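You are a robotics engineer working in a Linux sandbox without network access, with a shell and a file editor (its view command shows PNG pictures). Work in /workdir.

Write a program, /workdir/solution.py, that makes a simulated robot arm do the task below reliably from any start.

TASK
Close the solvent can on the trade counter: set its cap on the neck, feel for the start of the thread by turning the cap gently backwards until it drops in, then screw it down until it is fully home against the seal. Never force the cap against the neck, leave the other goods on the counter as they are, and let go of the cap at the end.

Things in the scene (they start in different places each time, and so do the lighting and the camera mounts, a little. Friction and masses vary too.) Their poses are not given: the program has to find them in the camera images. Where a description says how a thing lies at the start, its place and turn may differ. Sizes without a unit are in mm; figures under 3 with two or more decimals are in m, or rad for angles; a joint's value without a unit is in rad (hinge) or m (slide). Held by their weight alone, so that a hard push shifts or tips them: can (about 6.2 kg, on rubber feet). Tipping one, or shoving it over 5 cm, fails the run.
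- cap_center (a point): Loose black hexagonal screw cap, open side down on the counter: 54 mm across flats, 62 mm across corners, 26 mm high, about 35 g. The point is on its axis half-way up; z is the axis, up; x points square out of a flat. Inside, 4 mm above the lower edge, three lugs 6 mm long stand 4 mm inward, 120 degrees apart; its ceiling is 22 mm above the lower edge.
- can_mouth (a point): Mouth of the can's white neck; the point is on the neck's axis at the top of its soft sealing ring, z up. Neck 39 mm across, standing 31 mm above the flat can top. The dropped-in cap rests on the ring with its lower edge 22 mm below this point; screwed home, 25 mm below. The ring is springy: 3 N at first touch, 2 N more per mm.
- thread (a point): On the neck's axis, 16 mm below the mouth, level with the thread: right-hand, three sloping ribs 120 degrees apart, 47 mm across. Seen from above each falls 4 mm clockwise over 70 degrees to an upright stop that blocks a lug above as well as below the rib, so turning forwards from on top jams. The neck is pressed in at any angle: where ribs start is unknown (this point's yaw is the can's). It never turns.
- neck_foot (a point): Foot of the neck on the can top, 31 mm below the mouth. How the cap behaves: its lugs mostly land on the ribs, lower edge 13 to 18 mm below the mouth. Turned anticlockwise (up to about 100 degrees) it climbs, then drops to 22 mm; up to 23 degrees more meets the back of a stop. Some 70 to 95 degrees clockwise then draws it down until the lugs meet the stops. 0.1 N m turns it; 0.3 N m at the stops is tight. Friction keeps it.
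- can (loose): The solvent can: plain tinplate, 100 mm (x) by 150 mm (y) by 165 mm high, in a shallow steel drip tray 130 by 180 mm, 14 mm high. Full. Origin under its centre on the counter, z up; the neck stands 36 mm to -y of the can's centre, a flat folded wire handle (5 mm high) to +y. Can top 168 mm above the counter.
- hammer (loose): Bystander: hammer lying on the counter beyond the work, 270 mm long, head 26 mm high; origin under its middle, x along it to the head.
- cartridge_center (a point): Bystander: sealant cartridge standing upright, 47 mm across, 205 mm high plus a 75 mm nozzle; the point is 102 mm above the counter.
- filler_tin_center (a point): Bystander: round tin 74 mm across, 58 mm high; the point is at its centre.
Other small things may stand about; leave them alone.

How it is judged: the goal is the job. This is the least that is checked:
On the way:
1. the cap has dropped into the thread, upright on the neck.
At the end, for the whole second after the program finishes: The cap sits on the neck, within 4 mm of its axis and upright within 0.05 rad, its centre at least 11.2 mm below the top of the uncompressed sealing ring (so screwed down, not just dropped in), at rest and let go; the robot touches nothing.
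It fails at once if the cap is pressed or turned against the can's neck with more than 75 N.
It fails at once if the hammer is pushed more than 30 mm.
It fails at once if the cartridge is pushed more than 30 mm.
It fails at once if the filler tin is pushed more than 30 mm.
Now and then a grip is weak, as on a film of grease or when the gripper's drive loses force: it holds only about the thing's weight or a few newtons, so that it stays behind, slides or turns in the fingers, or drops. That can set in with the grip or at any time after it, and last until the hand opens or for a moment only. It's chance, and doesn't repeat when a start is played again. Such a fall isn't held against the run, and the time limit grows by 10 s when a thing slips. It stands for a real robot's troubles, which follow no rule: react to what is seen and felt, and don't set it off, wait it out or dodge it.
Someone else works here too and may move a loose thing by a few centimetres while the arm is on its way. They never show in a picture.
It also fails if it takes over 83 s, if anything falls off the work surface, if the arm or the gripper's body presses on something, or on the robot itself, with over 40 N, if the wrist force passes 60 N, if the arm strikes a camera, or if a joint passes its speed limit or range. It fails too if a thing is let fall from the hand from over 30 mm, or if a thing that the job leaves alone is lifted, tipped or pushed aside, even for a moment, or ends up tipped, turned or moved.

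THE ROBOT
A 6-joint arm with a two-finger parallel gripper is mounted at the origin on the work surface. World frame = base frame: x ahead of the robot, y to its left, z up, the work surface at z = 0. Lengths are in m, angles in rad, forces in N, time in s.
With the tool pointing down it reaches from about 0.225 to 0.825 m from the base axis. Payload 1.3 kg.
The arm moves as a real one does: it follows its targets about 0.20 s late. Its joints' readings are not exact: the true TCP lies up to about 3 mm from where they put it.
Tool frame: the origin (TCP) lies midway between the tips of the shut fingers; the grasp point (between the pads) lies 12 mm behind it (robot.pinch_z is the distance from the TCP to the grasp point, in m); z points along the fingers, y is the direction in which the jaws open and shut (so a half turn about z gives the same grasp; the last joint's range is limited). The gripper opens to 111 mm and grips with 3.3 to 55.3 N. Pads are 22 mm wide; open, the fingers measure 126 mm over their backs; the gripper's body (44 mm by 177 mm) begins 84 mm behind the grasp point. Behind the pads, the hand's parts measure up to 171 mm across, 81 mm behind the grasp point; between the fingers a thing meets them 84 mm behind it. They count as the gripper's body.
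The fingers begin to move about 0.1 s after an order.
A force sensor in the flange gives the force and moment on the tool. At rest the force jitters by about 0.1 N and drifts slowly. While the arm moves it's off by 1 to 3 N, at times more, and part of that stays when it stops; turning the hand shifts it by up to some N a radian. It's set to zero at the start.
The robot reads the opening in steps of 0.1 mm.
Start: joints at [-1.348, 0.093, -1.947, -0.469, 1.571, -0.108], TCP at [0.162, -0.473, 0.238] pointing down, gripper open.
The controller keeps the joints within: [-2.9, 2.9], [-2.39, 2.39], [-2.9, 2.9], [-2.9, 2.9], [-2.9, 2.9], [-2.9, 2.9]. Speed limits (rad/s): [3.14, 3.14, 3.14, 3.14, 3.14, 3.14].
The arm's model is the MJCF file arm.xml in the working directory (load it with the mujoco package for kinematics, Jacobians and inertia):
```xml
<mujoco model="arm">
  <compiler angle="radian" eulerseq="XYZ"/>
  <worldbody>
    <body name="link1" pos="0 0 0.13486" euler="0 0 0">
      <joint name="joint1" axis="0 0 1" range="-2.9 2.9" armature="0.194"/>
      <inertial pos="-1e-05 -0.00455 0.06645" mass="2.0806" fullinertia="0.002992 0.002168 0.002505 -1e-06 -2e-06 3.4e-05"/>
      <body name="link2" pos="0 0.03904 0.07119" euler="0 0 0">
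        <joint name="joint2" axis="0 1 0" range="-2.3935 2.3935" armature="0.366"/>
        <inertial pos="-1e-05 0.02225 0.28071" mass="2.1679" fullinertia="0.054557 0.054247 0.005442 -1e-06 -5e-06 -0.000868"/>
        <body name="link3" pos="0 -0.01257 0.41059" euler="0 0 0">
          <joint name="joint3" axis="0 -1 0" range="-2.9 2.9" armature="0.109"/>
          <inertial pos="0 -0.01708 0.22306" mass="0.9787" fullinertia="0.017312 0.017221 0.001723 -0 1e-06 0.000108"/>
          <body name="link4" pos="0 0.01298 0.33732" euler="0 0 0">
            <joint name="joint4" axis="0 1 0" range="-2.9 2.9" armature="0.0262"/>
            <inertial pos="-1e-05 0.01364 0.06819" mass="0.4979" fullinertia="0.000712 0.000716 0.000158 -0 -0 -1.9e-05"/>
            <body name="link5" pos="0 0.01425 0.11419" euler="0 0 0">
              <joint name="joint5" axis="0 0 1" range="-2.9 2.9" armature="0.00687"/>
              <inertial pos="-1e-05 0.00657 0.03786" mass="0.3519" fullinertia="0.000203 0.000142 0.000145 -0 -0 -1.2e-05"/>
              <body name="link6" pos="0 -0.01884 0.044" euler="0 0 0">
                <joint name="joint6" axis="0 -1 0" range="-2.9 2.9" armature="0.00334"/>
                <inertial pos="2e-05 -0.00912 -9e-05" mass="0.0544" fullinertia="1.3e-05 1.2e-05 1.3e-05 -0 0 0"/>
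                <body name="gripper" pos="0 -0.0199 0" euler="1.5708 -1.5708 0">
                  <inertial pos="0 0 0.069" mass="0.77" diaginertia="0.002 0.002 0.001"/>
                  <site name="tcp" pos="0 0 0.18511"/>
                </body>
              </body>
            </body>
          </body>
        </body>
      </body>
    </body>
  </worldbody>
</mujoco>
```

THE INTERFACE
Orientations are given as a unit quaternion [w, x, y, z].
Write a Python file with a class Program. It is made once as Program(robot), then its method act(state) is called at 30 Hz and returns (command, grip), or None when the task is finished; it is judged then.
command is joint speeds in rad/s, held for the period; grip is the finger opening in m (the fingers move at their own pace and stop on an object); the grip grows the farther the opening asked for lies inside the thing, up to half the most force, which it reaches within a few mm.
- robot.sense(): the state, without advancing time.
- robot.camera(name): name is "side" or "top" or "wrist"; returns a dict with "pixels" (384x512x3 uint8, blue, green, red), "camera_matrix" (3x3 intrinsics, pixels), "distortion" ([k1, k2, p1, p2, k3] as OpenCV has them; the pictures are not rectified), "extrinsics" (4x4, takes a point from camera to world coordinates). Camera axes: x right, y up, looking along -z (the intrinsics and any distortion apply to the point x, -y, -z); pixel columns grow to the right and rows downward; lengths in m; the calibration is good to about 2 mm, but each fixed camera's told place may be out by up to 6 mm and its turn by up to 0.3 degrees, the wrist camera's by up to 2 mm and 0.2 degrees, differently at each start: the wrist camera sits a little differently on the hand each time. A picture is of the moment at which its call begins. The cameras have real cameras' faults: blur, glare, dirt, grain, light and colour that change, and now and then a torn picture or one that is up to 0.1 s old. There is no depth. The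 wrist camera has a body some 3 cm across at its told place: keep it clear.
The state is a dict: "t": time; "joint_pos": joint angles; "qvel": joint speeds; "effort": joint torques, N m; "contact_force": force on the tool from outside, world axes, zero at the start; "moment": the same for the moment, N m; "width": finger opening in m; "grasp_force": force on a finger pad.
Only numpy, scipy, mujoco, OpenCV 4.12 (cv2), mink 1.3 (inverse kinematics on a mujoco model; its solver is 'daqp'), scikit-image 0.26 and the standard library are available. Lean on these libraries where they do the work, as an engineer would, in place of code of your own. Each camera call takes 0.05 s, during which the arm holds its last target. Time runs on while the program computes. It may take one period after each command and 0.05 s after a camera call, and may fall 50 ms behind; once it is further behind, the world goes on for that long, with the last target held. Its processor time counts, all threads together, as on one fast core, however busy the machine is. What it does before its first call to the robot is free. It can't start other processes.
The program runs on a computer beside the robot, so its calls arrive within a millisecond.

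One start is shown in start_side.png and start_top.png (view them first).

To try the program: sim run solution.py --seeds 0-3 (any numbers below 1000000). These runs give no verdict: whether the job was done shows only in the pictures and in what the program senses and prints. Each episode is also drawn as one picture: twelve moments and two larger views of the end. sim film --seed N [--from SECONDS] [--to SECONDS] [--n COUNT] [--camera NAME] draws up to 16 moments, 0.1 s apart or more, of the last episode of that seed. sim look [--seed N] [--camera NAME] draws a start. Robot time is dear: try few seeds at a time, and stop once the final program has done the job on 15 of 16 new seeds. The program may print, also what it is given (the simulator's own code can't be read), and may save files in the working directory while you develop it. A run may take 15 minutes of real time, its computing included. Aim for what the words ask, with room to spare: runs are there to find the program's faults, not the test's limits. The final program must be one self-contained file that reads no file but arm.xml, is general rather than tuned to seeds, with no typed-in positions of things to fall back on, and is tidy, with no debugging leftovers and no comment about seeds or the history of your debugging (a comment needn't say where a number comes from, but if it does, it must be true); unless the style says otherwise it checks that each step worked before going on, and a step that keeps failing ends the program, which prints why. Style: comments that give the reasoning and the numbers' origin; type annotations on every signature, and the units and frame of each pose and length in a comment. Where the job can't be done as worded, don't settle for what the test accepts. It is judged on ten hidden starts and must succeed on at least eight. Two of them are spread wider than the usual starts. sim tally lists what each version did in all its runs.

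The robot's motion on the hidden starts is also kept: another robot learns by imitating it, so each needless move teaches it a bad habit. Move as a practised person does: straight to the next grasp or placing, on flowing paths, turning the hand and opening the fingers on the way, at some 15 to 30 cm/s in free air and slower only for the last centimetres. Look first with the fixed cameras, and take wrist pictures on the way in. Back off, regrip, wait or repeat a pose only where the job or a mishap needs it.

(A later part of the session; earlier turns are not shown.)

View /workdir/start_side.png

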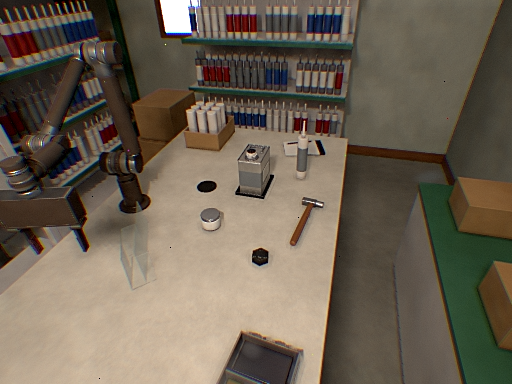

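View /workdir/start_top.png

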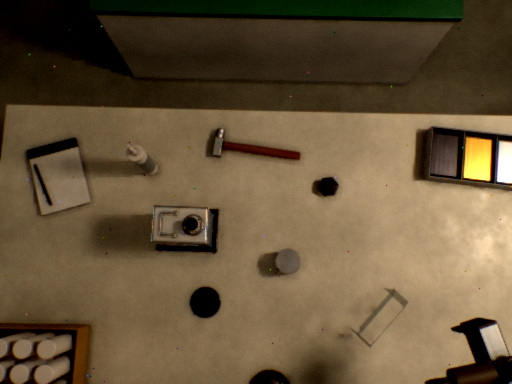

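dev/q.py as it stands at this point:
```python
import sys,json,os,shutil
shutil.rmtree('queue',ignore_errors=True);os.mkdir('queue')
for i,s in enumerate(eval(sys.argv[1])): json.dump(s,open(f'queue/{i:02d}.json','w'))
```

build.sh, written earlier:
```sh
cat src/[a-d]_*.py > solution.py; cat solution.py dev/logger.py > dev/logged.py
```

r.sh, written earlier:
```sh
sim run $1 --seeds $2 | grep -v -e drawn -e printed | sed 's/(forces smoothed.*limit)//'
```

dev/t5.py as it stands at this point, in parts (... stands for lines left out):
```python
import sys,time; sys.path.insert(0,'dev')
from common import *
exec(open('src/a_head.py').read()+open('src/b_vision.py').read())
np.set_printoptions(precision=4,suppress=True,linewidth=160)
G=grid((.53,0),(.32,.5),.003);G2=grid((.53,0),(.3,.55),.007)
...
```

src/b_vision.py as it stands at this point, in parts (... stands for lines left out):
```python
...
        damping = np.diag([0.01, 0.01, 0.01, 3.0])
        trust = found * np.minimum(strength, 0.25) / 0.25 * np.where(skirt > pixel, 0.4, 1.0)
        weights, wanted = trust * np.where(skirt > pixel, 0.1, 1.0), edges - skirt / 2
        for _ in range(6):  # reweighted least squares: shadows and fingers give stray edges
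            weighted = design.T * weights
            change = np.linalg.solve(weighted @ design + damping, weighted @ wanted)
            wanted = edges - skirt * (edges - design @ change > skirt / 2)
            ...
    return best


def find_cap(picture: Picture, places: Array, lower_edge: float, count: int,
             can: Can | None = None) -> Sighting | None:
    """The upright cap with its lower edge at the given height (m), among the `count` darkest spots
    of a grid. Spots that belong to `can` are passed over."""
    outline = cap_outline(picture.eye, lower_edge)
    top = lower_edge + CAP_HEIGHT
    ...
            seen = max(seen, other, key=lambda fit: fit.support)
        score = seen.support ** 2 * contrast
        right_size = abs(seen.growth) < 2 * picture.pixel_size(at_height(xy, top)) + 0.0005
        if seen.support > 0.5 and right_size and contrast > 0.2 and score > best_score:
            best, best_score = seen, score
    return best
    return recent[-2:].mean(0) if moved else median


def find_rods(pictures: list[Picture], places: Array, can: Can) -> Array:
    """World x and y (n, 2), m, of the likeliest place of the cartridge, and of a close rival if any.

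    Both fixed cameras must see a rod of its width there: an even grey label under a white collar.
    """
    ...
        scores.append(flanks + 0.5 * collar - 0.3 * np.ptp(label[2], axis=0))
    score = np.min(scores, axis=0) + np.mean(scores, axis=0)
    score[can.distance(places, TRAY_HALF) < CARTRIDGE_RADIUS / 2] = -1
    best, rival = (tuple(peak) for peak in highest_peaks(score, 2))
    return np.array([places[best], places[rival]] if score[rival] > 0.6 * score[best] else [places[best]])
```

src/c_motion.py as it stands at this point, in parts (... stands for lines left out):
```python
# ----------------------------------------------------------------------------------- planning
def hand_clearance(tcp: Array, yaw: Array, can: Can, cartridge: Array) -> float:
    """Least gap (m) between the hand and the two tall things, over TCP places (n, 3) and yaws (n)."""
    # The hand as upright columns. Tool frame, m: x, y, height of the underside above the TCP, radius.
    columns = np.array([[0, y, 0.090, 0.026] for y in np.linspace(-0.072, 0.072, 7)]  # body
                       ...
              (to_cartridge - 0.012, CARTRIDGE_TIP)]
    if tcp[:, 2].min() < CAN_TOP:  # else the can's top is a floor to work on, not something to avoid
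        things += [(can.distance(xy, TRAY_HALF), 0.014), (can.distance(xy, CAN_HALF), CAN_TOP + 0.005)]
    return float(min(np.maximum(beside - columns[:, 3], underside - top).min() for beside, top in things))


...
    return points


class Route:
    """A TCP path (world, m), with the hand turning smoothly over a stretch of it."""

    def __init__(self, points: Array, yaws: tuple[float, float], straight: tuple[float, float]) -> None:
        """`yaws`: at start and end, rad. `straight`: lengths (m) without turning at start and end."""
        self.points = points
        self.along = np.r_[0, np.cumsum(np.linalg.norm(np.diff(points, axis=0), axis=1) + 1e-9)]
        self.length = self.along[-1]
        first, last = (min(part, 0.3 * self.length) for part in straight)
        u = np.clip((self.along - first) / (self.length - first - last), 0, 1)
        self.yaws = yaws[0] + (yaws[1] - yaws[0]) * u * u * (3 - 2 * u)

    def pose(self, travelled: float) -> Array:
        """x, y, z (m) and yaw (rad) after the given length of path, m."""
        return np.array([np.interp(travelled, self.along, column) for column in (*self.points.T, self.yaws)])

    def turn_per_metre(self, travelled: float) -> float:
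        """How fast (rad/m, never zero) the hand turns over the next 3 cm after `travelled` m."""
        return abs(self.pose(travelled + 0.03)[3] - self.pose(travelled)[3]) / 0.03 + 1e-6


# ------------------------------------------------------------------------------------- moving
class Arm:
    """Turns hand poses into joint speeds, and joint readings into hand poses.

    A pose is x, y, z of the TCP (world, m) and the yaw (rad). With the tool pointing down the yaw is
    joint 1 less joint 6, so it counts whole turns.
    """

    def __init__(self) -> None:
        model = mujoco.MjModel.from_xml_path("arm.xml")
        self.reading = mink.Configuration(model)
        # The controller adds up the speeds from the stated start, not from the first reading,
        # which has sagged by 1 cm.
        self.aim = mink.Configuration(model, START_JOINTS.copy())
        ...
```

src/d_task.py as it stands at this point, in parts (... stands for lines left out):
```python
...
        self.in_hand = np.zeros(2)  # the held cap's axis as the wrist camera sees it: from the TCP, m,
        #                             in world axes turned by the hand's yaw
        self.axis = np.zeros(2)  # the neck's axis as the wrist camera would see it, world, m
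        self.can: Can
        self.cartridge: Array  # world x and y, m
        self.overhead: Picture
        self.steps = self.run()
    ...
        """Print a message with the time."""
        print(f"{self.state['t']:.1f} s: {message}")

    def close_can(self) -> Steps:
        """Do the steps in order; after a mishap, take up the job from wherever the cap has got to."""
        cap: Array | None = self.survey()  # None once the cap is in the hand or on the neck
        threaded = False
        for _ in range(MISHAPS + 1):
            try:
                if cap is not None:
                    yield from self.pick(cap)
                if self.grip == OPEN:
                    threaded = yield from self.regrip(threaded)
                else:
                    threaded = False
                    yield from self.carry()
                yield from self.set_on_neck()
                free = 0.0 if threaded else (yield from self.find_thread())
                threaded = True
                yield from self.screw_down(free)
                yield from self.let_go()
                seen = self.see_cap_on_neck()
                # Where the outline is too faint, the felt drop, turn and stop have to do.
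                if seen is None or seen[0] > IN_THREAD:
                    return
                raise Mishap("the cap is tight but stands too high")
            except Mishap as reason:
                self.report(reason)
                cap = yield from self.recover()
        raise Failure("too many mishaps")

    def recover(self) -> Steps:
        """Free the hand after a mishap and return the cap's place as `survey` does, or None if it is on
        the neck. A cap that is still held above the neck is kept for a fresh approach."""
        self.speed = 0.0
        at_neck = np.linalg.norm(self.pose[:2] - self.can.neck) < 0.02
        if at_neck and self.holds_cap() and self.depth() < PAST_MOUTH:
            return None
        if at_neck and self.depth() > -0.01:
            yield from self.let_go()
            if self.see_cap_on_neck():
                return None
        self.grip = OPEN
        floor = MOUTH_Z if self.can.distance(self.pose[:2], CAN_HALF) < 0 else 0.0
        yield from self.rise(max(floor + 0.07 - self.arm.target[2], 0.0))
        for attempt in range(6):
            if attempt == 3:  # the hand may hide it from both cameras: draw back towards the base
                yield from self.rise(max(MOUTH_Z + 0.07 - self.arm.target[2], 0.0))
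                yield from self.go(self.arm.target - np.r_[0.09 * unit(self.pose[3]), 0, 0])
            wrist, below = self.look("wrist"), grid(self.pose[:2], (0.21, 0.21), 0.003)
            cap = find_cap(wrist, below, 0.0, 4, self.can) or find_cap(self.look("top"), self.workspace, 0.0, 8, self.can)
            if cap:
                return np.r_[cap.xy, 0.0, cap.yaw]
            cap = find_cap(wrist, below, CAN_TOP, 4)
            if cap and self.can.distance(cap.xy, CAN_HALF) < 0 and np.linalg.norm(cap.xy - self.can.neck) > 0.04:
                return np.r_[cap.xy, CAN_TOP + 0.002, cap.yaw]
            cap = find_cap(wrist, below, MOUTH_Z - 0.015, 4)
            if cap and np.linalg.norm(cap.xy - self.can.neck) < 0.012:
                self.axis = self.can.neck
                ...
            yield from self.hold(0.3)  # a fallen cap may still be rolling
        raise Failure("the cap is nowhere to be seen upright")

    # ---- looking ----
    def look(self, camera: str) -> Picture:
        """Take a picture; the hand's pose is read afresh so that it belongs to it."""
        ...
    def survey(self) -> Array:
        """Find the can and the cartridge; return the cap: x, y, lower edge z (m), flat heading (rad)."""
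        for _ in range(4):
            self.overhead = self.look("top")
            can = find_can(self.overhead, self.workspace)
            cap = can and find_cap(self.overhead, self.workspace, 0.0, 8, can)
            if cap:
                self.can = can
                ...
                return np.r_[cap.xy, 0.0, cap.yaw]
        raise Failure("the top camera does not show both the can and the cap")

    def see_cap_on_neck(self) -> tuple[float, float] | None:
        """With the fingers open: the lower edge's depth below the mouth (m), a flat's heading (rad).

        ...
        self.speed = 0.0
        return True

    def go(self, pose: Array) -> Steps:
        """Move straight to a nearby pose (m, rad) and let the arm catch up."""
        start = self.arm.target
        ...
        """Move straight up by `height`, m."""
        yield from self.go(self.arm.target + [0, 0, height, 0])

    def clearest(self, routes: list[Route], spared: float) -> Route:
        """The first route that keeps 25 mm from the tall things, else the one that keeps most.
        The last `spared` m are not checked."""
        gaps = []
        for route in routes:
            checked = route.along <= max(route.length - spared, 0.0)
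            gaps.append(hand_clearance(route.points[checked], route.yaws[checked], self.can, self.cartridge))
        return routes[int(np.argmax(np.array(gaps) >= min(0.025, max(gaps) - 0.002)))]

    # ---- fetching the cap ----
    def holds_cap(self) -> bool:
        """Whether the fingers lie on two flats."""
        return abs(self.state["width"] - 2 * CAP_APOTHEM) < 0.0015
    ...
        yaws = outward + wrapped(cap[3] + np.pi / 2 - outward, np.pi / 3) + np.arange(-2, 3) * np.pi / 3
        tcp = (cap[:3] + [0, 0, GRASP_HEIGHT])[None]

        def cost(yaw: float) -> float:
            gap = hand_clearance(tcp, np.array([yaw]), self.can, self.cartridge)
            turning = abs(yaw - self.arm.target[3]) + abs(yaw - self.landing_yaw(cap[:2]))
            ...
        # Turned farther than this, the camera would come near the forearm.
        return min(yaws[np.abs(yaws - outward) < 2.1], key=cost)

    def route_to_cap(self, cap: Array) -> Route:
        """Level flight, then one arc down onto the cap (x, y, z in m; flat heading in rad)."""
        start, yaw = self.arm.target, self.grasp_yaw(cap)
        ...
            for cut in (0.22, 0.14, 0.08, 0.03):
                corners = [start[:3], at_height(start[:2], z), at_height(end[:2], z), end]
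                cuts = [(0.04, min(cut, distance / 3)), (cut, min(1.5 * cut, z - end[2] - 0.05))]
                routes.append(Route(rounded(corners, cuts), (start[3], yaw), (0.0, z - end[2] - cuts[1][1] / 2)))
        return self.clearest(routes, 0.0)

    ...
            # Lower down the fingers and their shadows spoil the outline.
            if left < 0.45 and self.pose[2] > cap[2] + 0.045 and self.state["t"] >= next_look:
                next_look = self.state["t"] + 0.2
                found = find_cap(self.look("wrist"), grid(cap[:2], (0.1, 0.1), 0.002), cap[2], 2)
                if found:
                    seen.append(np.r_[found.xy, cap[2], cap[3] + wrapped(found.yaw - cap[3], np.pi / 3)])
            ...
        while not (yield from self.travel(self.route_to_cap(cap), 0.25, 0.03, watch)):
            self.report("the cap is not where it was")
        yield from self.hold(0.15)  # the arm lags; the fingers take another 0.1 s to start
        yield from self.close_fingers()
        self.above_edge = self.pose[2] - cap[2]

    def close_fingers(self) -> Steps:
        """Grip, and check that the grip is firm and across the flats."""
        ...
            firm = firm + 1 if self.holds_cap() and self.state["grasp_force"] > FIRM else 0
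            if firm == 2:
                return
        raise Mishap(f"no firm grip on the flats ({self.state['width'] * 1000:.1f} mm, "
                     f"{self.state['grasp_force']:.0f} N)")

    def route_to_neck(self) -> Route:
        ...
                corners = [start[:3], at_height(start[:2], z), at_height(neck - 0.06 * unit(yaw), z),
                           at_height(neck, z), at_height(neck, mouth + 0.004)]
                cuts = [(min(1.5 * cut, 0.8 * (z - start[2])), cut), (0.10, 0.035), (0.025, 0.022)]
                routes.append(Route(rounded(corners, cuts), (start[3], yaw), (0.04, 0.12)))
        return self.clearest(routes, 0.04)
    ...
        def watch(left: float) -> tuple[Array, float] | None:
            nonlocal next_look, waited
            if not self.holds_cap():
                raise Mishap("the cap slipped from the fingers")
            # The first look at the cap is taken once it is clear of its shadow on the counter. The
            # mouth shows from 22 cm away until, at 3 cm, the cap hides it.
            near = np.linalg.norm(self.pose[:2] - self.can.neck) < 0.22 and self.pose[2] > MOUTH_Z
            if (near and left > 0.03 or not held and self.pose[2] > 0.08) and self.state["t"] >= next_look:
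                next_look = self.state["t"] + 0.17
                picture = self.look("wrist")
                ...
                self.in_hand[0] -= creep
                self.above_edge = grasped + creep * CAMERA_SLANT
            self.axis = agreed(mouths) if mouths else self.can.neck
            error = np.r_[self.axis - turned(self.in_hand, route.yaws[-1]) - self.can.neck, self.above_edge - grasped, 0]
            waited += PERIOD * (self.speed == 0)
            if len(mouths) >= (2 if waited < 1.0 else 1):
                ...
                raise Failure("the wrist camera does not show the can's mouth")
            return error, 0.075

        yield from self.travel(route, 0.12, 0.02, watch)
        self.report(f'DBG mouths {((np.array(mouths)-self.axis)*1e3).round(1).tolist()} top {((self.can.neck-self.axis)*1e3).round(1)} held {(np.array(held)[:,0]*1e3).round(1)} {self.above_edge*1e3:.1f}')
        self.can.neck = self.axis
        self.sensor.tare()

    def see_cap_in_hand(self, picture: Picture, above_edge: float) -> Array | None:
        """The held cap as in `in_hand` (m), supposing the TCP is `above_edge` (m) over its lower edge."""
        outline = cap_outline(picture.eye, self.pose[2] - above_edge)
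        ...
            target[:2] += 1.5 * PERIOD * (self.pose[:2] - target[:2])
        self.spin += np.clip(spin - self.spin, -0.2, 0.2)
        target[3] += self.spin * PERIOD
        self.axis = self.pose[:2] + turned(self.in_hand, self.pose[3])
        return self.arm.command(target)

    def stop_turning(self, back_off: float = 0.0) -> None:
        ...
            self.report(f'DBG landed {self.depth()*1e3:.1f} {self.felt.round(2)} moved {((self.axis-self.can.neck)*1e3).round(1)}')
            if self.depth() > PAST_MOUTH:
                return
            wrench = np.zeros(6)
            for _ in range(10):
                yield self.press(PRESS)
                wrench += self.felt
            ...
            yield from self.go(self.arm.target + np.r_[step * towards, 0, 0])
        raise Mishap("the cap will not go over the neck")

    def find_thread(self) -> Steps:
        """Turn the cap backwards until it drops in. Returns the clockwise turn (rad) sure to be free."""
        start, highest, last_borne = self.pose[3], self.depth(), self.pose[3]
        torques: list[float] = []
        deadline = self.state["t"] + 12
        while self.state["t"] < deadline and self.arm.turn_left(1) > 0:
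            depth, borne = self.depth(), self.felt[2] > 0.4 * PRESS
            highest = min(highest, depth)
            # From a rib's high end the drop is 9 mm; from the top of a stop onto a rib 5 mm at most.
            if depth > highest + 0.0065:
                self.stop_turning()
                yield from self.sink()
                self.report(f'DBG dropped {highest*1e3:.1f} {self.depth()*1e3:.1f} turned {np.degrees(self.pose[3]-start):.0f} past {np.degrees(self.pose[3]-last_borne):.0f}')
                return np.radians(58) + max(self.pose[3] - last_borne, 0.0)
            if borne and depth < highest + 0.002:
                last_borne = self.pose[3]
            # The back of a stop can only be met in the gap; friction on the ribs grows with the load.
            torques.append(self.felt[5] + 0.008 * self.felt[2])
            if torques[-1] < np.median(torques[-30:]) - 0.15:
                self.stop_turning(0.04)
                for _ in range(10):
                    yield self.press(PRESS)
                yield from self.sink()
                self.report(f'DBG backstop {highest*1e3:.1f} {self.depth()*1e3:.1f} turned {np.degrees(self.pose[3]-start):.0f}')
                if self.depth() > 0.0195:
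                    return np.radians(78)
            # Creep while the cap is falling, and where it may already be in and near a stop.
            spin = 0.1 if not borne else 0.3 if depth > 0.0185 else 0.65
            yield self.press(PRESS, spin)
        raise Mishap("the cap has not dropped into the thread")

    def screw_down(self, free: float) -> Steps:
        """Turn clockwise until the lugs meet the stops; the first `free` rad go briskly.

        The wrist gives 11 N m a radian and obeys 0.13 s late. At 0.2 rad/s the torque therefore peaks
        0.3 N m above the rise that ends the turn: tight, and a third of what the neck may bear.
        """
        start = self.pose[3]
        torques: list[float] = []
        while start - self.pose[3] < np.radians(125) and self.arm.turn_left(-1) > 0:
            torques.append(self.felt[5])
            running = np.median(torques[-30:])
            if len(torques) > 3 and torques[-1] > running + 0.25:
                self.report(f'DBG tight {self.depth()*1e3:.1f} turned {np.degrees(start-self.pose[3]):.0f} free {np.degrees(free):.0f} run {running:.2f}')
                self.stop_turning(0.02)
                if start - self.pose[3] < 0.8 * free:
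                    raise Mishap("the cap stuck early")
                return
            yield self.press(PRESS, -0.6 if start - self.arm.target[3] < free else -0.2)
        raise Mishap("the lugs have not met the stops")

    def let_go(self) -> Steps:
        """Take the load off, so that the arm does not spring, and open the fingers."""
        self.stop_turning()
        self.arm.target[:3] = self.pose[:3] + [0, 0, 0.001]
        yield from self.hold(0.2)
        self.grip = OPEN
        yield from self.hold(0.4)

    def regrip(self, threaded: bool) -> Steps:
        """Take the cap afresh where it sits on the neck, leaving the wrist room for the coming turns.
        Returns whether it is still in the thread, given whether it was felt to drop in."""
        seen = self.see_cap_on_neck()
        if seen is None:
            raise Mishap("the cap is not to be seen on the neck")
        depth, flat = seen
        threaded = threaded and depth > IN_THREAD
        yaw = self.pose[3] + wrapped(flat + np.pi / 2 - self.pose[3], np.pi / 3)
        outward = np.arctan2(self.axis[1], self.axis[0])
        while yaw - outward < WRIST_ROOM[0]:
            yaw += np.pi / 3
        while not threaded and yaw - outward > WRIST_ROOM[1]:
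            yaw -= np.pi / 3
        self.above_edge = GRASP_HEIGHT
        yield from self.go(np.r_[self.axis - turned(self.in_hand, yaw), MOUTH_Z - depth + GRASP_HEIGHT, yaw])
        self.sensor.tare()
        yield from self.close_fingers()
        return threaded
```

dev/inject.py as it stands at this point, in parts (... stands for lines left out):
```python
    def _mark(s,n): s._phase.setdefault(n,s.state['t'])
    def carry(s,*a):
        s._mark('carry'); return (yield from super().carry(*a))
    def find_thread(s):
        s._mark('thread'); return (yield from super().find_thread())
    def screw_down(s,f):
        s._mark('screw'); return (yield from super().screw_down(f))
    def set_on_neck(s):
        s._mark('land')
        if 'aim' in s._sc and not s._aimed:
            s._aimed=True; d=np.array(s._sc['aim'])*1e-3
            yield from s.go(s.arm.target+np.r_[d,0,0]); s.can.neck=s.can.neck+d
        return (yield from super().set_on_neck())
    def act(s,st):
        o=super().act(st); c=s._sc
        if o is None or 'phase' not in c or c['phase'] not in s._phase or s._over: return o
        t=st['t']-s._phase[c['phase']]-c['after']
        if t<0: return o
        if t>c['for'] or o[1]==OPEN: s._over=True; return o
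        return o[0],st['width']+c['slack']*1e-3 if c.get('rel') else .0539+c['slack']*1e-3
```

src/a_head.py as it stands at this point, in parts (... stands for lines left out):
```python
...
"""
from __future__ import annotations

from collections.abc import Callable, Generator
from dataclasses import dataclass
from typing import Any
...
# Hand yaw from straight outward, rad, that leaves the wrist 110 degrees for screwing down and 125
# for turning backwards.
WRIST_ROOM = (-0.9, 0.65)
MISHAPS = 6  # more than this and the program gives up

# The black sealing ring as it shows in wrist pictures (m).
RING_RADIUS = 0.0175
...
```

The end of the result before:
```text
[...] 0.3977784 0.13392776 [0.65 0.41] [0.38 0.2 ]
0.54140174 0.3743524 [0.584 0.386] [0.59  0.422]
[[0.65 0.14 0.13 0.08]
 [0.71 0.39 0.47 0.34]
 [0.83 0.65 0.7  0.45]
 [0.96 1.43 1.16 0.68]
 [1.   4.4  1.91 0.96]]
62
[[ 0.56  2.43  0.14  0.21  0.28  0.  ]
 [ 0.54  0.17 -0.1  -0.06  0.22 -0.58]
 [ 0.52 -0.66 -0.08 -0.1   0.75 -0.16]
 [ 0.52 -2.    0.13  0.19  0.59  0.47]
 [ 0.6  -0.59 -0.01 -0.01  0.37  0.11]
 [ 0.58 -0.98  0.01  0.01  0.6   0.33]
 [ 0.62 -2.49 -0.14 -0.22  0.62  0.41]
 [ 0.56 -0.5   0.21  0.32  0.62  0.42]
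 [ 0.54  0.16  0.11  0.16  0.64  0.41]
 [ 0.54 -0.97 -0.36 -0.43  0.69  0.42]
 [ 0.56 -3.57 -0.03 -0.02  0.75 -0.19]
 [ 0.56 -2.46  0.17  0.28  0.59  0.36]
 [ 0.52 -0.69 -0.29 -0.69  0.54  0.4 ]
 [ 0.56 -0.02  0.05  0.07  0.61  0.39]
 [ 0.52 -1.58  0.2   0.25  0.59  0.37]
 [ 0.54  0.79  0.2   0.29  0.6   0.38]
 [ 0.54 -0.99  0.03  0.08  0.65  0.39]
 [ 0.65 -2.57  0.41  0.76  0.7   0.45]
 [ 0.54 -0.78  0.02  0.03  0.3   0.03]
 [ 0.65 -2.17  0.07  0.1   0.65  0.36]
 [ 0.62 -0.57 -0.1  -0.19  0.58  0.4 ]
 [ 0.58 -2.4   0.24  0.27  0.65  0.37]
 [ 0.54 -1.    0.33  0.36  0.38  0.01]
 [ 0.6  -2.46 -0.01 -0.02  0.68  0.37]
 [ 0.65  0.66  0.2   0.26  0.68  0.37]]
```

```bash
cd /workdir; python - <<'E'
s=open('src/b_vision.py').read()
s=s.replace('''def find_rods(pictures: list[Picture], places: Array, can: Can) -> Array:
    """World x and y (n, 2), m, of the likeliest place of the cartridge, and of a close rival if any.
''','''def find_cartridge(pictures: list[Picture], places: Array, can: Can) -> Array:
    """The likeliest place of the cartridge in a grid: world x and y, m.
''')
i=s.index('    best, rival =');s=s[:i]+'''    return places[np.unravel_index(score.argmax(), score.shape)]


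'''
s=s.replace('''def find_cap(picture: Picture, places: Array, lower_edge: float, count: int,
             can: Can | None = None) -> Sighting | None:
    """The upright cap with its lower edge at the given height (m), among the `count` darkest spots
    of a grid. Spots that belong to `can` are passed over."""''','''def find_cap(picture: Picture, places: Array, lower_edge: float, count: int, support: float,
             can: Can | None = None) -> Sighting | None:
    """The upright cap with its lower edge at the given height (m), among the `count` darkest spots
    of a grid, with more than `support` of its outline showing. Spots on `can` are passed over."""''').replace("seen.support > 0.5 and right_size","seen.support > support and right_size")
open('src/b_vision.py','w').write(s)

s=open('src/c_motion.py').read()
s=s.replace('''cartridge: Array) -> float:
    """Least gap (m) between the hand and the two tall things, over TCP places (n, 3) and yaws (n)."""''','''cartridge: Array) -> Array:
    """Gap (n), m, between the hand and the can or cartridge, for TCP places (n, 3), m, and yaws (n)."""''')
s=s.replace("return float(min(np.maximum(beside - columns[:, 3], underside - top).min() for beside, top in things))","return np.min([np.maximum(beside - columns[:, 3], underside - top) for beside, top in things], axis=(0, 2))")
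open('src/c_motion.py','w').write(s)

s=open('src/d_task.py').read()
def between(a,b,new):
    global s
    i=s.index(a);j=s.index(b,i);s=s[:i]+new+s[j:]
def rep(a,b):
    global s
    assert a in s,a
    s=s.replace(a,b)
between('    def close_can(self)','    # ---- looking','''    def close_can(self) -> Steps:
        """Do the steps in order; after a mishap, take up the job from wherever the cap has got to."""
        cap: Array | None = self.survey()  # None while the cap is in the hand or on the neck
        mishaps: Counter[str] = Counter()
        while True:
            try:
                if cap is not None:
                    yield from self.pick(cap)
                yield from self.regrip() if self.grip == OPEN else self.carry()
                yield from self.set_on_neck()
                if self.free_turn is None:
                    yield from self.find_thread()
                yield from self.screw_down()
                yield from self.let_go()
                seen = self.see_cap_on_neck()
                # Where the outline is too faint, the felt drop, turn and stop have to do.
                if seen is None or seen[0] > IN_THREAD:
                    return
                raise Mishap("the cap is tight but stands too high")
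            except Mishap as reason:
                self.report(reason)
                mishaps[str(reason)] += 1
                cap = yield from self.recover()
                if mishaps[str(reason)] == TRIES or self.state["t"] > LAST_TRY:
                    raise Failure(f"{reason}, with no tries or no time left") from reason

    def recover(self) -> Steps:
        """Free the hand after a mishap. Returns the cap's place as `survey` does, or None if it is on
        the neck or still firmly held above it."""
        self.speed = 0.0
        if np.linalg.norm(self.pose[:2] - self.can.neck) < 0.025 and self.depth() > -0.012:
            if self.holds_cap() and self.state["grasp_force"] > FIRM and self.depth() < PAST_MOUTH:
                return None
            yield from self.let_go()
            if self.see_cap_on_neck():
                return None
        self.grip = OPEN
        floor = MOUTH_Z if self.can.distance(self.pose[:2], CAN_HALF) < 0 else 0.0
        yield from self.rise(max(floor + 0.07 - self.arm.target[2], 0.015))
        for attempt in range(6):
            if attempt == 3:  # the arm may hide the cap: swing back along the way it came
                yield from self.rise(max(MOUTH_Z + 0.07 - self.arm.target[2], 0.0))
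                here = self.arm.target
                yield from self.go(np.r_[turned(here[:2], -0.3), here[2], here[3] - 0.3])
            if (cap := self.search()) is not None:
                if cap[2] <= CAN_TOP + 0.005:
                    return cap
                self.axis = self.can.neck
                yield from self.go(np.r_[self.axis, MOUTH_Z + 0.045, self.pose[3]])
                return None
            yield from self.hold(0.3)  # a fallen cap may still be rolling
        raise Failure("the cap is nowhere to be seen upright")

''')
rep('''    def see_cap_on_neck(''','''    def search(self) -> Array | None:
        """A fallen cap's place as `survey` gives it: on the counter, on the can's top or on the neck.

        The cap may be hidden, so a match has to be better than a chance one, which reaches 0.65.
        """
        wrist, below = self.look("wrist"), grid(self.pose[:2], (0.21, 0.21), 0.003)
        cap = (find_cap(wrist, below, 0.0, 4, 0.6, self.can)
               or find_cap(self.look("top"), self.workspace, 0.0, 8, 0.7, self.can))
        if cap:
            return np.r_[cap.xy, 0.0, cap.yaw]
        cap = find_cap(wrist, below, CAN_TOP, 4, 0.5)
        if cap and self.can.distance(cap.xy, CAN_HALF) < 0 and np.linalg.norm(cap.xy - self.can.neck) > 0.04:
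            return np.r_[cap.xy, CAN_TOP + 0.002, cap.yaw]  # it lies partly on the handle or the rim
        cap = find_cap(wrist, below, MOUTH_Z - 0.015, 4, 0.5)
        if cap and np.linalg.norm(cap.xy - self.can.neck) < 0.012:
            return np.r_[cap.xy, MOUTH_Z - 0.015, cap.yaw]
        return None

    def see_cap_on_neck(''')
rep("find_cap(self.overhead, self.workspace, 0.0, 8, can)","find_cap(self.overhead, self.workspace, 0.0, 8, 0.6, can)")
rep("cap[2], 2)","cap[2], 2, 0.5)")
between('    def clearest','    # ---- fetching','''    def clearest(self, routes: list[Route], spared: float) -> Route:
        """The first route that keeps 25 mm from the can and the cartridge, or intrudes on that margin
        hardly more than the best one. The last `spared` m are not checked."""
        intrusions = []
        for route in routes:
            poses = route.pose(np.arange(0, max(route.length - spared, 0.01), 0.005)).T
            gaps = hand_clearance(poses[:, :3], poses[:, 3], self.can, self.cartridge)
            intrusions.append(np.sum(np.maximum(0.025 - gaps, 0) ** 2))
        return routes[int(np.argmax(np.array(intrusions) <= 1.3 * min(intrusions) + 1e-5))]

''')
between('        def cost(yaw','    def route_to_cap','''        def gap(yaw: float) -> float:
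            return hand_clearance(tcp, np.array([yaw]), self.can, self.cartridge)[0]

        def cost(yaw: float) -> float:
            """In radians of turning: a centimetre less room than 45 mm counts as 1.5 rad."""
            turning = abs(yaw - self.arm.target[3]) + abs(yaw - self.landing_yaw(cap[:2])) + 0.3 * abs(yaw - outward)
            clutter = finger_clutter(self.overhead, cap[:2], yaw)
            return turning + 150 * max(0.045 - gap(yaw), 0) + 6 * max(clutter - 0.35, 0)

        # Turned farther than 2.1 rad from outward, the camera would come near the forearm.
        best = min(yaws[np.abs(yaws - outward) < 2.1], key=cost)
        if gap(best) < -0.015 or not REACH[0] < np.linalg.norm(cap[:2]) < REACH[1]:
            raise Failure("the cap lies where the hand cannot get at it")
        return best

''')
rep('''        yield from self.close_fingers()
        self.above_edge = self.pose[2] - cap[2]
''','''        yield from self.close_fingers()
        self.above_edge, self.free_turn = self.pose[2] - cap[2], None
''')
rep('''        raise Mishap(f"no firm grip on the flats ({self.state['width'] * 1000:.1f} mm, "
                     f"{self.state['grasp_force']:.0f} N)")''','''        raise Mishap("the fingers have no firm grip on the flats")''')
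rep('''                raise Mishap("the cap slipped from the fingers")
            # The first look''','''                raise Mishap("the cap slipped from the fingers")
            # Under 6 N the cap creeps out of the fingers. Once over the can, the neck is the nearer rest.
            if self.state["grasp_force"] < 6 and self.can.distance(self.arm.target[:2], CAN_HALF) > 0.02:
                return None
            # The first look''')
rep("not held and self.pose[2] > 0.08","not held and self.pose[2] > 0.11")
rep('''        yield from self.travel(route, 0.12, 0.02, watch)
''','''        if not (yield from self.travel(route, 0.12, 0.02, watch)):
            yield from self.set_down(route)
            raise Mishap("the grip went slack, so the cap was put back")
''')
rep('''    def see_cap_in_hand''','''    def set_down(self, route: Route) -> Steps:
        """Go back along the part of the route that has been covered, until the cap is on the counter."""
        def watch(left: float) -> tuple[Array, float] | None:
            if not self.holds_cap():
                raise Mishap("the cap slipped from the fingers")
            return None if left < 0.02 and self.raw[2] > 6 else (np.zeros(4), 0.0)

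        self.speed = 0.0
        yield from self.travel(route.back_from(self.arm.target), 0.3, 0.03, watch)
        yield from self.hold(0.1)
        yield from self.let_go()

    def see_cap_in_hand''')
rep('''        self.axis = self.pose[:2] + turned(self.in_hand, self.pose[3])
''','''        # Under a weak grip the cap may shift in the fingers, but the neck stays where it was seen.
        drift = self.pose[:2] + turned(self.in_hand, self.pose[3]) - self.can.neck
        self.axis = self.can.neck + drift * min(1.0, 0.0035 / (np.linalg.norm(drift) + 1e-9))
''')
rep('''        for _ in range(6):
            yield from self.sink()''','''        for _ in range(5):
            yield from self.sink()''')
rep('''            wrench = np.zeros(6)
''','''            if self.state["grasp_force"] < FIRM:  # then the depth is not to be trusted
                raise Mishap("the cap slipped in the fingers")
            wrench = np.zeros(6)
''')
between('    def find_thread','    def let_go','''    def find_thread(self) -> Steps:
        """Turn the cap backwards until it drops in, and note how far it is then sure to turn forwards."""
        highest, rib_end = self.depth(), self.pose[3]
        start=self.pose[3] # DBG
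        stopped_at = np.inf  # yaw at which the cap last met resistance, rad
        torques: list[float] = []
        deadline = self.state["t"] + 12
        while self.state["t"] < deadline and self.arm.turn_left(1) > 0:
            depth, borne = self.depth(), self.felt[2] > 0.4 * PRESS
            highest = min(highest, depth)
            if borne and depth < highest + 0.002:
                rib_end = self.pose[3]
            # From a rib's high end the drop is 8 mm; from the top of a stop onto a rib 5 mm at most.
            if depth > highest + 0.0065:
                self.stop_turning()
                yield from self.sink()
                self.report(f'DBG dropped {highest*1e3:.1f} {self.depth()*1e3:.1f} turned {np.degrees(self.pose[3]-start):.0f} past {np.degrees(self.pose[3]-rib_end):.0f}')
                self.free_turn = np.radians(70 - 11) + max(self.pose[3] - rib_end, 0.0)  # the rib, less a margin
                return
            # A cap that went straight into the gap shows no drop, but soon meets the back of a stop.
            # Friction on the ribs grows with the load and is not to be taken for that.
            torques.append(self.felt[5] + 0.008 * self.felt[2])
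            if torques[-1] < np.median(torques[-30:]) - 0.15:
                again, stopped_at = abs(self.pose[3] - stopped_at) < 0.1, self.pose[3]
                self.stop_turning(0.04)
                for _ in range(8):
                    yield self.press(PRESS)
                yield from self.sink()
                self.report(f'DBG backstop {highest*1e3:.1f} {self.depth()*1e3:.1f} turned {np.degrees(self.pose[3]-start):.0f}')
                if self.depth() > IN_THREAD or again:
                    self.free_turn = np.radians(70 + 23 - 11)  # the rib and the gap, less a margin
                    return
            # Creep while the cap is falling; go slowly where it may already be in and near a stop.
            yield self.press(PRESS, 0.1 if not borne else 0.3 if depth > 0.0185 else 0.65)
        raise Mishap("the cap has not dropped into the thread")

    def screw_down(self) -> Steps:
        """Turn clockwise until the lugs meet the stops: briskly while the way is free, then slowly.

        The wrist gives 11 N m a radian and obeys 0.13 s late, so the last stretch goes at 0.2 rad/s.
        The turn ends at 0.25 N m above the running torque; it then peaks near 0.45 N m, which is tight
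        and under a third of what the neck may bear (75 N at 22 mm).
        """
        start = self.pose[3]
        slow_from = start - self.free_turn
        torques: list[float] = []
        while self.free_turn > -np.radians(50) and self.arm.turn_left(-1) > 0:
            self.free_turn = self.pose[3] - slow_from
            torques.append(self.felt[5])
            if len(torques) > 3 and torques[-1] > np.median(torques[-30:]) + 0.25:
                self.report(f'DBG tight {self.depth()*1e3:.1f} turned {np.degrees(start-self.pose[3]):.0f} free {np.degrees(self.free_turn):.0f} run {np.median(torques[-30:]):.2f}')
                self.stop_turning(0.02)
                if self.free_turn < np.radians(10):
                    return
                self.free_turn = None
                raise Mishap("the cap stuck early")
            yield self.press(PRESS, -0.6 if self.arm.target[3] > slow_from else -0.2)
        self.free_turn = min(self.free_turn + np.radians(30), 0.0)  # it may have turned in the fingers
        raise Mishap("the lugs have not met the stops")

''')
rep('''    def regrip(self, threaded: bool) -> Steps:
        """Take the cap afresh where it sits on the neck, leaving the wrist room for the coming turns.
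        Returns whether it is still in the thread, given whether it was felt to drop in."""''','''    def regrip(self) -> Steps:
        """Take the cap afresh where it sits on the neck, leaving the wrist room for the coming turns."""''')
rep("        threaded = threaded and depth > IN_THREAD\n","        if depth <= IN_THREAD:\n            self.free_turn = None\n")
rep("while not threaded and","while self.free_turn is None and")
rep("        return threaded\n","")
rep('''        self.can: Can
''','''        self.free_turn: float | None = None  # clockwise, before the stops are near, rad; None until threaded
        self.can: Can
''')
rep("def go(self, pose: Array) -> Steps:","def go(self, pose: Array) -> Steps:")
rep("self.overhead = self.look","self.overhead = self.look")
open('src/d_task.py','w').write(s)

s=open('src/c_motion.py').read()
between('class Route','# ------------------------------------------------------------------------------------- moving','''class Route:
    """A path of hand poses (n, 4): TCP (world, m) and yaw (rad)."""

    def __init__(self, poses: Array) -> None:
        self.poses = poses
        self.along = np.r_[0, np.cumsum(np.linalg.norm(np.diff(poses[:, :3], axis=0), axis=1) + 1e-9)]
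        self.length = self.along[-1]

    @classmethod
    def turning(cls, points: Array, yaws: tuple[float, float], straight: tuple[float, float]) -> Route:
        """Through `points` (n, 3), m, turning smoothly from one of `yaws` (rad) to the other, except
        over the lengths (m) that `straight` gives for the start and the end."""
        route = cls(np.c_[points, np.zeros(len(points))])
        first, last = (min(part, 0.3 * route.length) for part in straight)
        u = np.clip((route.along - first) / (route.length - first - last), 0, 1)
        route.poses[:, 3] = yaws[0] + (yaws[1] - yaws[0]) * u * u * (3 - 2 * u)
        return route

    def back_from(self, pose: Array) -> Route:
        """The way back to the start from a pose (m, rad) on or near the route."""
        nearest = np.linalg.norm(self.poses[:, :3] - pose[:3], axis=1).argmin()
        return Route(np.vstack([pose, self.poses[:max(nearest, 1)][::-1]]))

    def pose(self, travelled: float | Array) -> Array:
        """x, y, z (m) and yaw (rad) after the given length(s) of path, m."""
        return np.array([np.interp(travelled, self.along, column) for column in self.poses.T])

    def turn_per_metre(self, travelled: float) -> float:
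        """How fast (rad/m, never zero) the hand turns over the next 3 cm after `travelled` m."""
        return abs(self.pose(travelled + 0.03)[3] - self.pose(travelled)[3]) / 0.03 + 1e-6


''')
open('src/c_motion.py','w').write(s)
s=open('src/d_task.py').read()
s=s.replace("Route(rounded","Route.turning(rounded").replace("route.yaws[-1]","route.poses[-1, 3]")
open('src/d_task.py','w').write(s)
s=open('src/a_head.py').read()
rep("MISHAPS = 6  # more than this and the program gives up\n","TRIES = 4  # the same mishap this often ends the program\nLAST_TRY = 72.0  # s: later than this there is no time to make up for a mishap\n")
rep("from collections.abc","from collections import Counter\nfrom collections.abc")
open('src/a_head.py','w').write(s)
s=open('dev/inject.py').read()
s=s.replace("def screw_down(s,f)","def screw_down(s)").replace("screw_down(f)","screw_down()").replace("; s.can.neck=s.can.neck+d","")
s=s.replace("        o=super().act(st); c=s._sc\n","        o=super().act(st); c=s._sc\n        if st['grasp_force']<20 and abs(st['width']-.054)<.001 and getattr(s,'_gf',0)>=20 and s.grip==SHUT: print('WEAK at',st['t'])\n        s._gf=st['grasp_force']\n")
open('dev/inject.py','w').write(s)
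E
sh dev/build.sh; python dev/q.py "[dict(aim=a) for a in ([0,-5],[-4,-4])]+[{'phase':p,'after':a,'for':9,'slack':k} for p,a,k in (('carry',.7,-.1),('carry',2.4,-.1),('land',.3,-.1),('thread',.5,-.1),('screw',1,-.1),('land',.1,3))]"; sh dev/r.sh dev/injected.py 30-37 | cut -c1-230
```

```text
seed 30: ran (19.83 s)
  peaks : {'wrist_N': 10.22, 'joint_speed': 0.48}
    SCENARIO {'phase': 'carry', 'after': 0.7, 'for': 9, 'slack': -0.1}
    logs/r_1799224923.483.pkl
    WEAK at 5.3
    8.4 s: DBG mouths [[1.2, -0.3], [1.0, -0.2], [0.9, -0.2], [0.5, -0.2], [0.0, 0.0], [-0.7, 0.2], [-0.3, 0.6]] top [-3.7  1.2] held [1.  0.7 0.6 0.9 0.9 1.  1.  1.  0.9 0.9 0.7 0.9] 6.7
    10.0 s: the cap slipped in the fingers
    10.6 s: DBG seen [[0.0164, 2.3053], [0.0164, 2.3028], [0.0164, 2.3053]] 1.00
    10.6 s: DBG seen [[0.0163, 2.3063], [0.0164, 2.3029], [0.0164, 2.3044]] 1.00
    12.1 s: DBG landed 15.6 [-2.06  0.1   4.65  0.02  0.38 -0.07] moved [1.  0.5]
    13.9 s: DBG dropped 13.8 21.8 turned 49 past 11
    17.0 s: DBG tight 24.5 turned 79 free -10 run 0.09
    17.6 s: DBG seen [[0.024, 1.8034], [0.0244, 1.8033], [0.0245, 1.7953]] 0.67
    17.6 s: the cap is screwed home
seed 31: ran (24.32 s)
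  peaks : {'wrist_N': 15.2, 'joint_speed': 0.53}; upsets: ['cap was moved 18 mm at 1.7 s']
    SCENARIO {'aim': [0, -5]}
    logs/r_1799224923.336.pkl
    7.6 s: DBG mouths [[-0.0, -0.5], [0.0, 0.0], [-0.2, 0.3], [-0.2, 0.0], [0.0, -0.1], [0.2, -0.0]] top [10.8  7. ] held [-0.6 -0.6 -0.6 -0.7 -0.6 -0.6 -0.5 -0.5 -0.5] 6.5
    9.6 s: DBG landed 11.8 [-2.3  -0.45  4.15  0.06  0.46  0.01] moved [ 0.3 -3.5]
    13.1 s: the cap has not dropped into the thread
    13.7 s: DBG seen [[0.0155, 4.5164], [0.0154, 4.5209], [0.0153, 4.5162]] 0.98
    13.7 s: DBG seen [[0.0153, 4.5164], [0.0152, 4.5179], [0.0153, 4.515]] 1.00
    17.2 s: DBG landed 14.1 [-1.42 -0.15  4.31 -0.05  0.22 -0.01] moved [1.5 3.2]
    18.5 s: DBG dropped 14.1 22.0 turned 20 past 10
    21.5 s: DBG tight 25.2 turned 79 free -10 run 0.14
    22.1 s: DBG seen [[0.022, 1.4281], [0.0219, 1.4268], [0.022, 1.4285]] 0.98
    22.1 s: the cap is screwed home
seed 32: ran (35.93 s)
  peaks : {'wrist_N': 13.44, 'joint_speed': 0.44}
    SCENARIO {'aim': [-4, -4]}
    logs/r_1799224923.392.pkl
    8.7 s: DBG mouths [[0.1, -0.5], [0.2, -0.3], [-0.4, -0.7], [-0.1, 0.3], [0.1, 0.1], [0.0, 0.0]] top [0.8 6.1] held [-0.7 -0.8 -0.9 -0.9 -0.8 -0.8 -0.9 -0.9 -0.8 -0.7 -0.8 -0.7 -0.8 -0.7] 6.6
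    10.1 s: DBG landed 3.3 [-1.44  0.26  3.65  0.03  0.23  0.01] moved [-2.2 -2.7]
    10.4 s: the cap caught on the mouth DBG [ 0.42089485 -0.90710943] 0.014686487706092674
    12.1 s: DBG landed 4.0 [-1.38  1.2   4.28  0.23  0.17  0.03] moved [-1.2 -3.3]
    12.4 s: the cap caught on the mouth DBG [0.86778899 0.49693286] 0.023881522362906672
    14.4 s: DBG landed 12.1 [-0.46  1.08  4.6   0.4   0.06  0.01] moved [-0.  -3.5]
    18.2 s: DBG dropped 12.0 22.9 turned 116 past 79
    20.7 s: DBG tight 25.4 turned 77 free 61 run 0.15
    20.7 s: the cap stuck early
    21.3 s: DBG seen [[0.025, 1.2527], [0.0251, 1.2538], [0.0251, 1.2554]] 0.90
    21.3 s: DBG seen [[0.0251, 1.255], [0.0251, 1.2554], [0.025, 1.2517]] 0.90
    23.1 s: DBG landed 25.0 [-5.89  0.37  4.38  0.12  1.28  0.14] moved [ 0.2 -0.4]
    29.2 s: DBG backstop 24.2 24.3 turned 95
    33.1 s: DBG tight 25.2 turned 96 free -14 run 0.13
    33.7 s: DBG seen [[0.0247, 1.2664], [0.0247, 1.267], [0.0246, 1.2652]] 0.92
    33.7 s: the cap is screwed home
seed 33: ran (19.83 s, 0.07 s of it while the program computed)
  peaks : {'wrist_N': 6.01, 'joint_speed': 0.44}; upsets: ['cap was moved 18 mm at 2.7 s']
    SCENARIO {'phase': 'carry', 'after': 2.4, 'for': 9, 'slack': -0.1}
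    logs/r_1799224923.491.pkl
    WEAK at 6.6333
    7.7 s: DBG mouths [[-0.3, 0.8], [0.2, -0.1], [0.0, 0.0], [-0.0, 0.6], [-0.1, 0.1], [0.0, -0.0]] top [2.9 0.4] held [0.2 0.1 0.1 0.  0.2 0.3 0.3 0.3 0.3] 6.6
    9.4 s: the cap slipped in the fingers
    10.0 s: DBG seen [[0.0226, 0.4837], [0.0225, 0.4905], [0.0225, 0.4791]] 0.77
    10.0 s: DBG seen [[0.0225, 0.4818], [0.0224, 0.4848], [0.0225, 0.4822]] 0.75
    12.3 s: DBG landed 21.3 [-1.94  0.12  3.8   0.09  0.3  -0.01] moved [0.9 0.7]
    13.2 s: DBG backstop 21.3 21.9 turned 4
    17.0 s: DBG tight 23.7 turned 97 free -15 run 0.07
    17.6 s: DBG seen [[0.0265, -0.0811], [0.0266, -0.0788], [0.0265, -0.0779]] 0.90
    17.6 s: the cap is screwed home
seed 34: ran (19.75 s, 0.05 s of it while the program computed)
  peaks : {'wrist_N': 6.08, 'joint_speed': 0.45}
    SCENARIO {'phase': 'land', 'after': 0.3, 'for': 9, 'slack': -0.1}
    logs/r_1799224983.263.pkl
    7.3 s: DBG mouths [[-1.0, 0.2], [-0.4, 0.2], [-0.2, 0.3], [0.0, 0.0], [0.3, -0.2], [0.4, -0.2]] top [4.8 0.5] held [2.  2.  1.9 1.9 1.8 1.6 1.7 1.7] 6.7
    WEAK at 7.8333
    9.1 s: the cap slipped in the fingers
    9.7 s: DBG seen [[0.0223, 2.5219], [0.0223, 2.5211], [0.0224, 2.5235]] 0.98
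    9.7 s: DBG seen [[0.0223, 2.5218], [0.0224, 2.5214], [0.0223, 2.5193]] 0.96
    11.1 s: DBG landed 22.3 [-2.56 -0.76  4.33 -0.09  0.52  0.  ] moved [0.2 0.6]
    13.1 s: DBG backstop 22.3 23.3 turned 22
    16.9 s: DBG tight 24.7 turned 97 free -15 run 0.10
    17.5 s: DBG seen [[0.0237, 1.2321], [0.0237, 1.2273], [0.0237, 1.2255]] 0.88
    17.5 s: the cap is screwed home
seed 35: ran (22.03 s)
  peaks : {'wrist_N': 5.6, 'joint_speed': 0.42}; upsets: ['cap was moved 22 mm at 1.9 s']
    SCENARIO {'phase': 'thread', 'after': 0.5, 'for': 9, 'slack': -0.1}
    logs/r_1799224988.118.pkl
    2.1 s: the cap is not where it was
    7.7 s: DBG mouths [[0.5, -2.1], [0.3, -1.5], [0.3, -1.0], [0.0, -0.5], [0.0, -0.2], [-0.2, 0.0], [-0.0, 0.1], [0.3, 0.2]] top [4.6 8.6] held [1.1 0.8 0.8 0.8 0.8 0.8 0.7 0.7 0.7 0.7] 6.6
    9.7 s: DBG landed 15.0 [-1.79 -0.35  4.94  0.    0.37 -0.01] moved [0.8 0.6]
    WEAK at 10.35
    10.4 s: the cap slipped in the fingers
    11.0 s: DBG seen [[0.0238, 3.0626], [0.0238, 3.0676], [0.0237, 3.0626]] 0.96
    11.0 s: DBG seen [[0.0238, 3.0643], [0.0237, 3.0624], [0.0238, 3.0671]] 0.94
    13.2 s: DBG landed 23.2 [-0.95 -0.67  4.24 -0.07  0.22 -0.01] moved [1.8 1.4]
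    15.3 s: DBG backstop 23.2 24.0 turned 25
    19.2 s: DBG tight 25.4 turned 97 free -15 run 0.05
    19.8 s: DBG seen [[0.0212, 0.7797], [0.0213, 0.7811], [0.0212, 0.7809]] 1.00
    19.8 s: the cap is screwed home
seed 36: ran (24.85 s, 0.05 s of it while the program computed)
  peaks : {'wrist_N': 11.9, 'joint_speed': 0.31}
    SCENARIO {'phase': 'screw', 'after': 1, 'for': 9, 'slack': -0.1}
    logs/r_1799225000.629.pkl
    8.2 s: DBG mouths [[0.2, -0.2], [0.3, -0.1], [0.2, 0.0], [0.0, 0.1], [0.0, 0.0], [-0.1, -0.2], [-0.5, -0.2]] top [-0.3 -6.5] held [1.8 1.6 1.4 1.4 1.4 1.4 1.3 1.3 1.3 1.4] 6.6
    11.0 s: DBG landed 22.3 [-1.72  0.32  5.26  0.08  0.28  0.08] moved [ 0.6 -0.3]
    16.2 s: DBG dropped 22.3 30.2 turned 79 past 5
    16.2 s: the cap slipped in the fingers
    16.8 s: DBG seen [[0.0219, 1.6492], [0.0219, 1.6496], [0.0218, 1.6456]] 0.98
    16.8 s: DBG seen [[0.0219, 1.6497], [0.0218, 1.65], [0.0218, 1.6466]] 0.98
    18.8 s: DBG landed 22.4 [-2.94  1.41  4.3   0.35  0.65  0.  ] moved [ 2.9 -1.9]
    22.0 s: DBG tight 25.3 turned 78 free -14 run 0.14
    22.6 s: DBG seen [[0.0247, 0.3003], [0.0247, 0.2988], [0.0249, 0.3002]] 0.81
    22.6 s: the cap is screwed home
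seed 37: ran (25.35 s, 0.1 s of it while the program computed)
  peaks : {'wrist_N': 7.18, 'joint_speed': 0.61}
    SCENARIO {'phase': 'land', 'after': 0.1, 'for': 9, 'slack': 3}
    logs/r_1799225024.196.pkl
    WEAK at 5.5333
    8.2 s: the grip went slack, so the cap was put back
    14.3 s: DBG mouths [[0.1, -2.3], [-0.1, -1.9], [0.0, -1.2], [-0.1, -0.5], [-0.1, -0.0], [0.0, 0.0], [0.3, 0.0], [0.5, 0.2]] top [6.5 3.7] held [ 0.2 -0.6 -0.6 -0.6 -0.6 -0.6 -0.6 -0.6 -0.6 -0.2] 7.4
    14.6 s: the cap slipped in the fingers
    15.2 s: DBG seen [[0.0236, 2.498], [0.0236, 2.498], [0.0238, 2.4927]] 0.83
    15.2 s: DBG seen [[0.0237, 2.5017], [0.0236, 2.4991], [0.0236, 2.4897]] 0.81
    17.4 s: DBG landed 22.9 [-1.81 -0.09  4.13 -0.05  0.33  0.02] moved [1.2 0.9]
    18.5 s: DBG backstop 22.9 23.6 turned 8
    22.4 s: DBG tight 25.3 turned 97 free -15 run 0.02
    23.0 s: DBG seen [[0.0272, -0.1774], [0.0272, -0.1315], [0.0274, -0.1309]] 0.48
    23.0 s: the cap is screwed home
8 run
```

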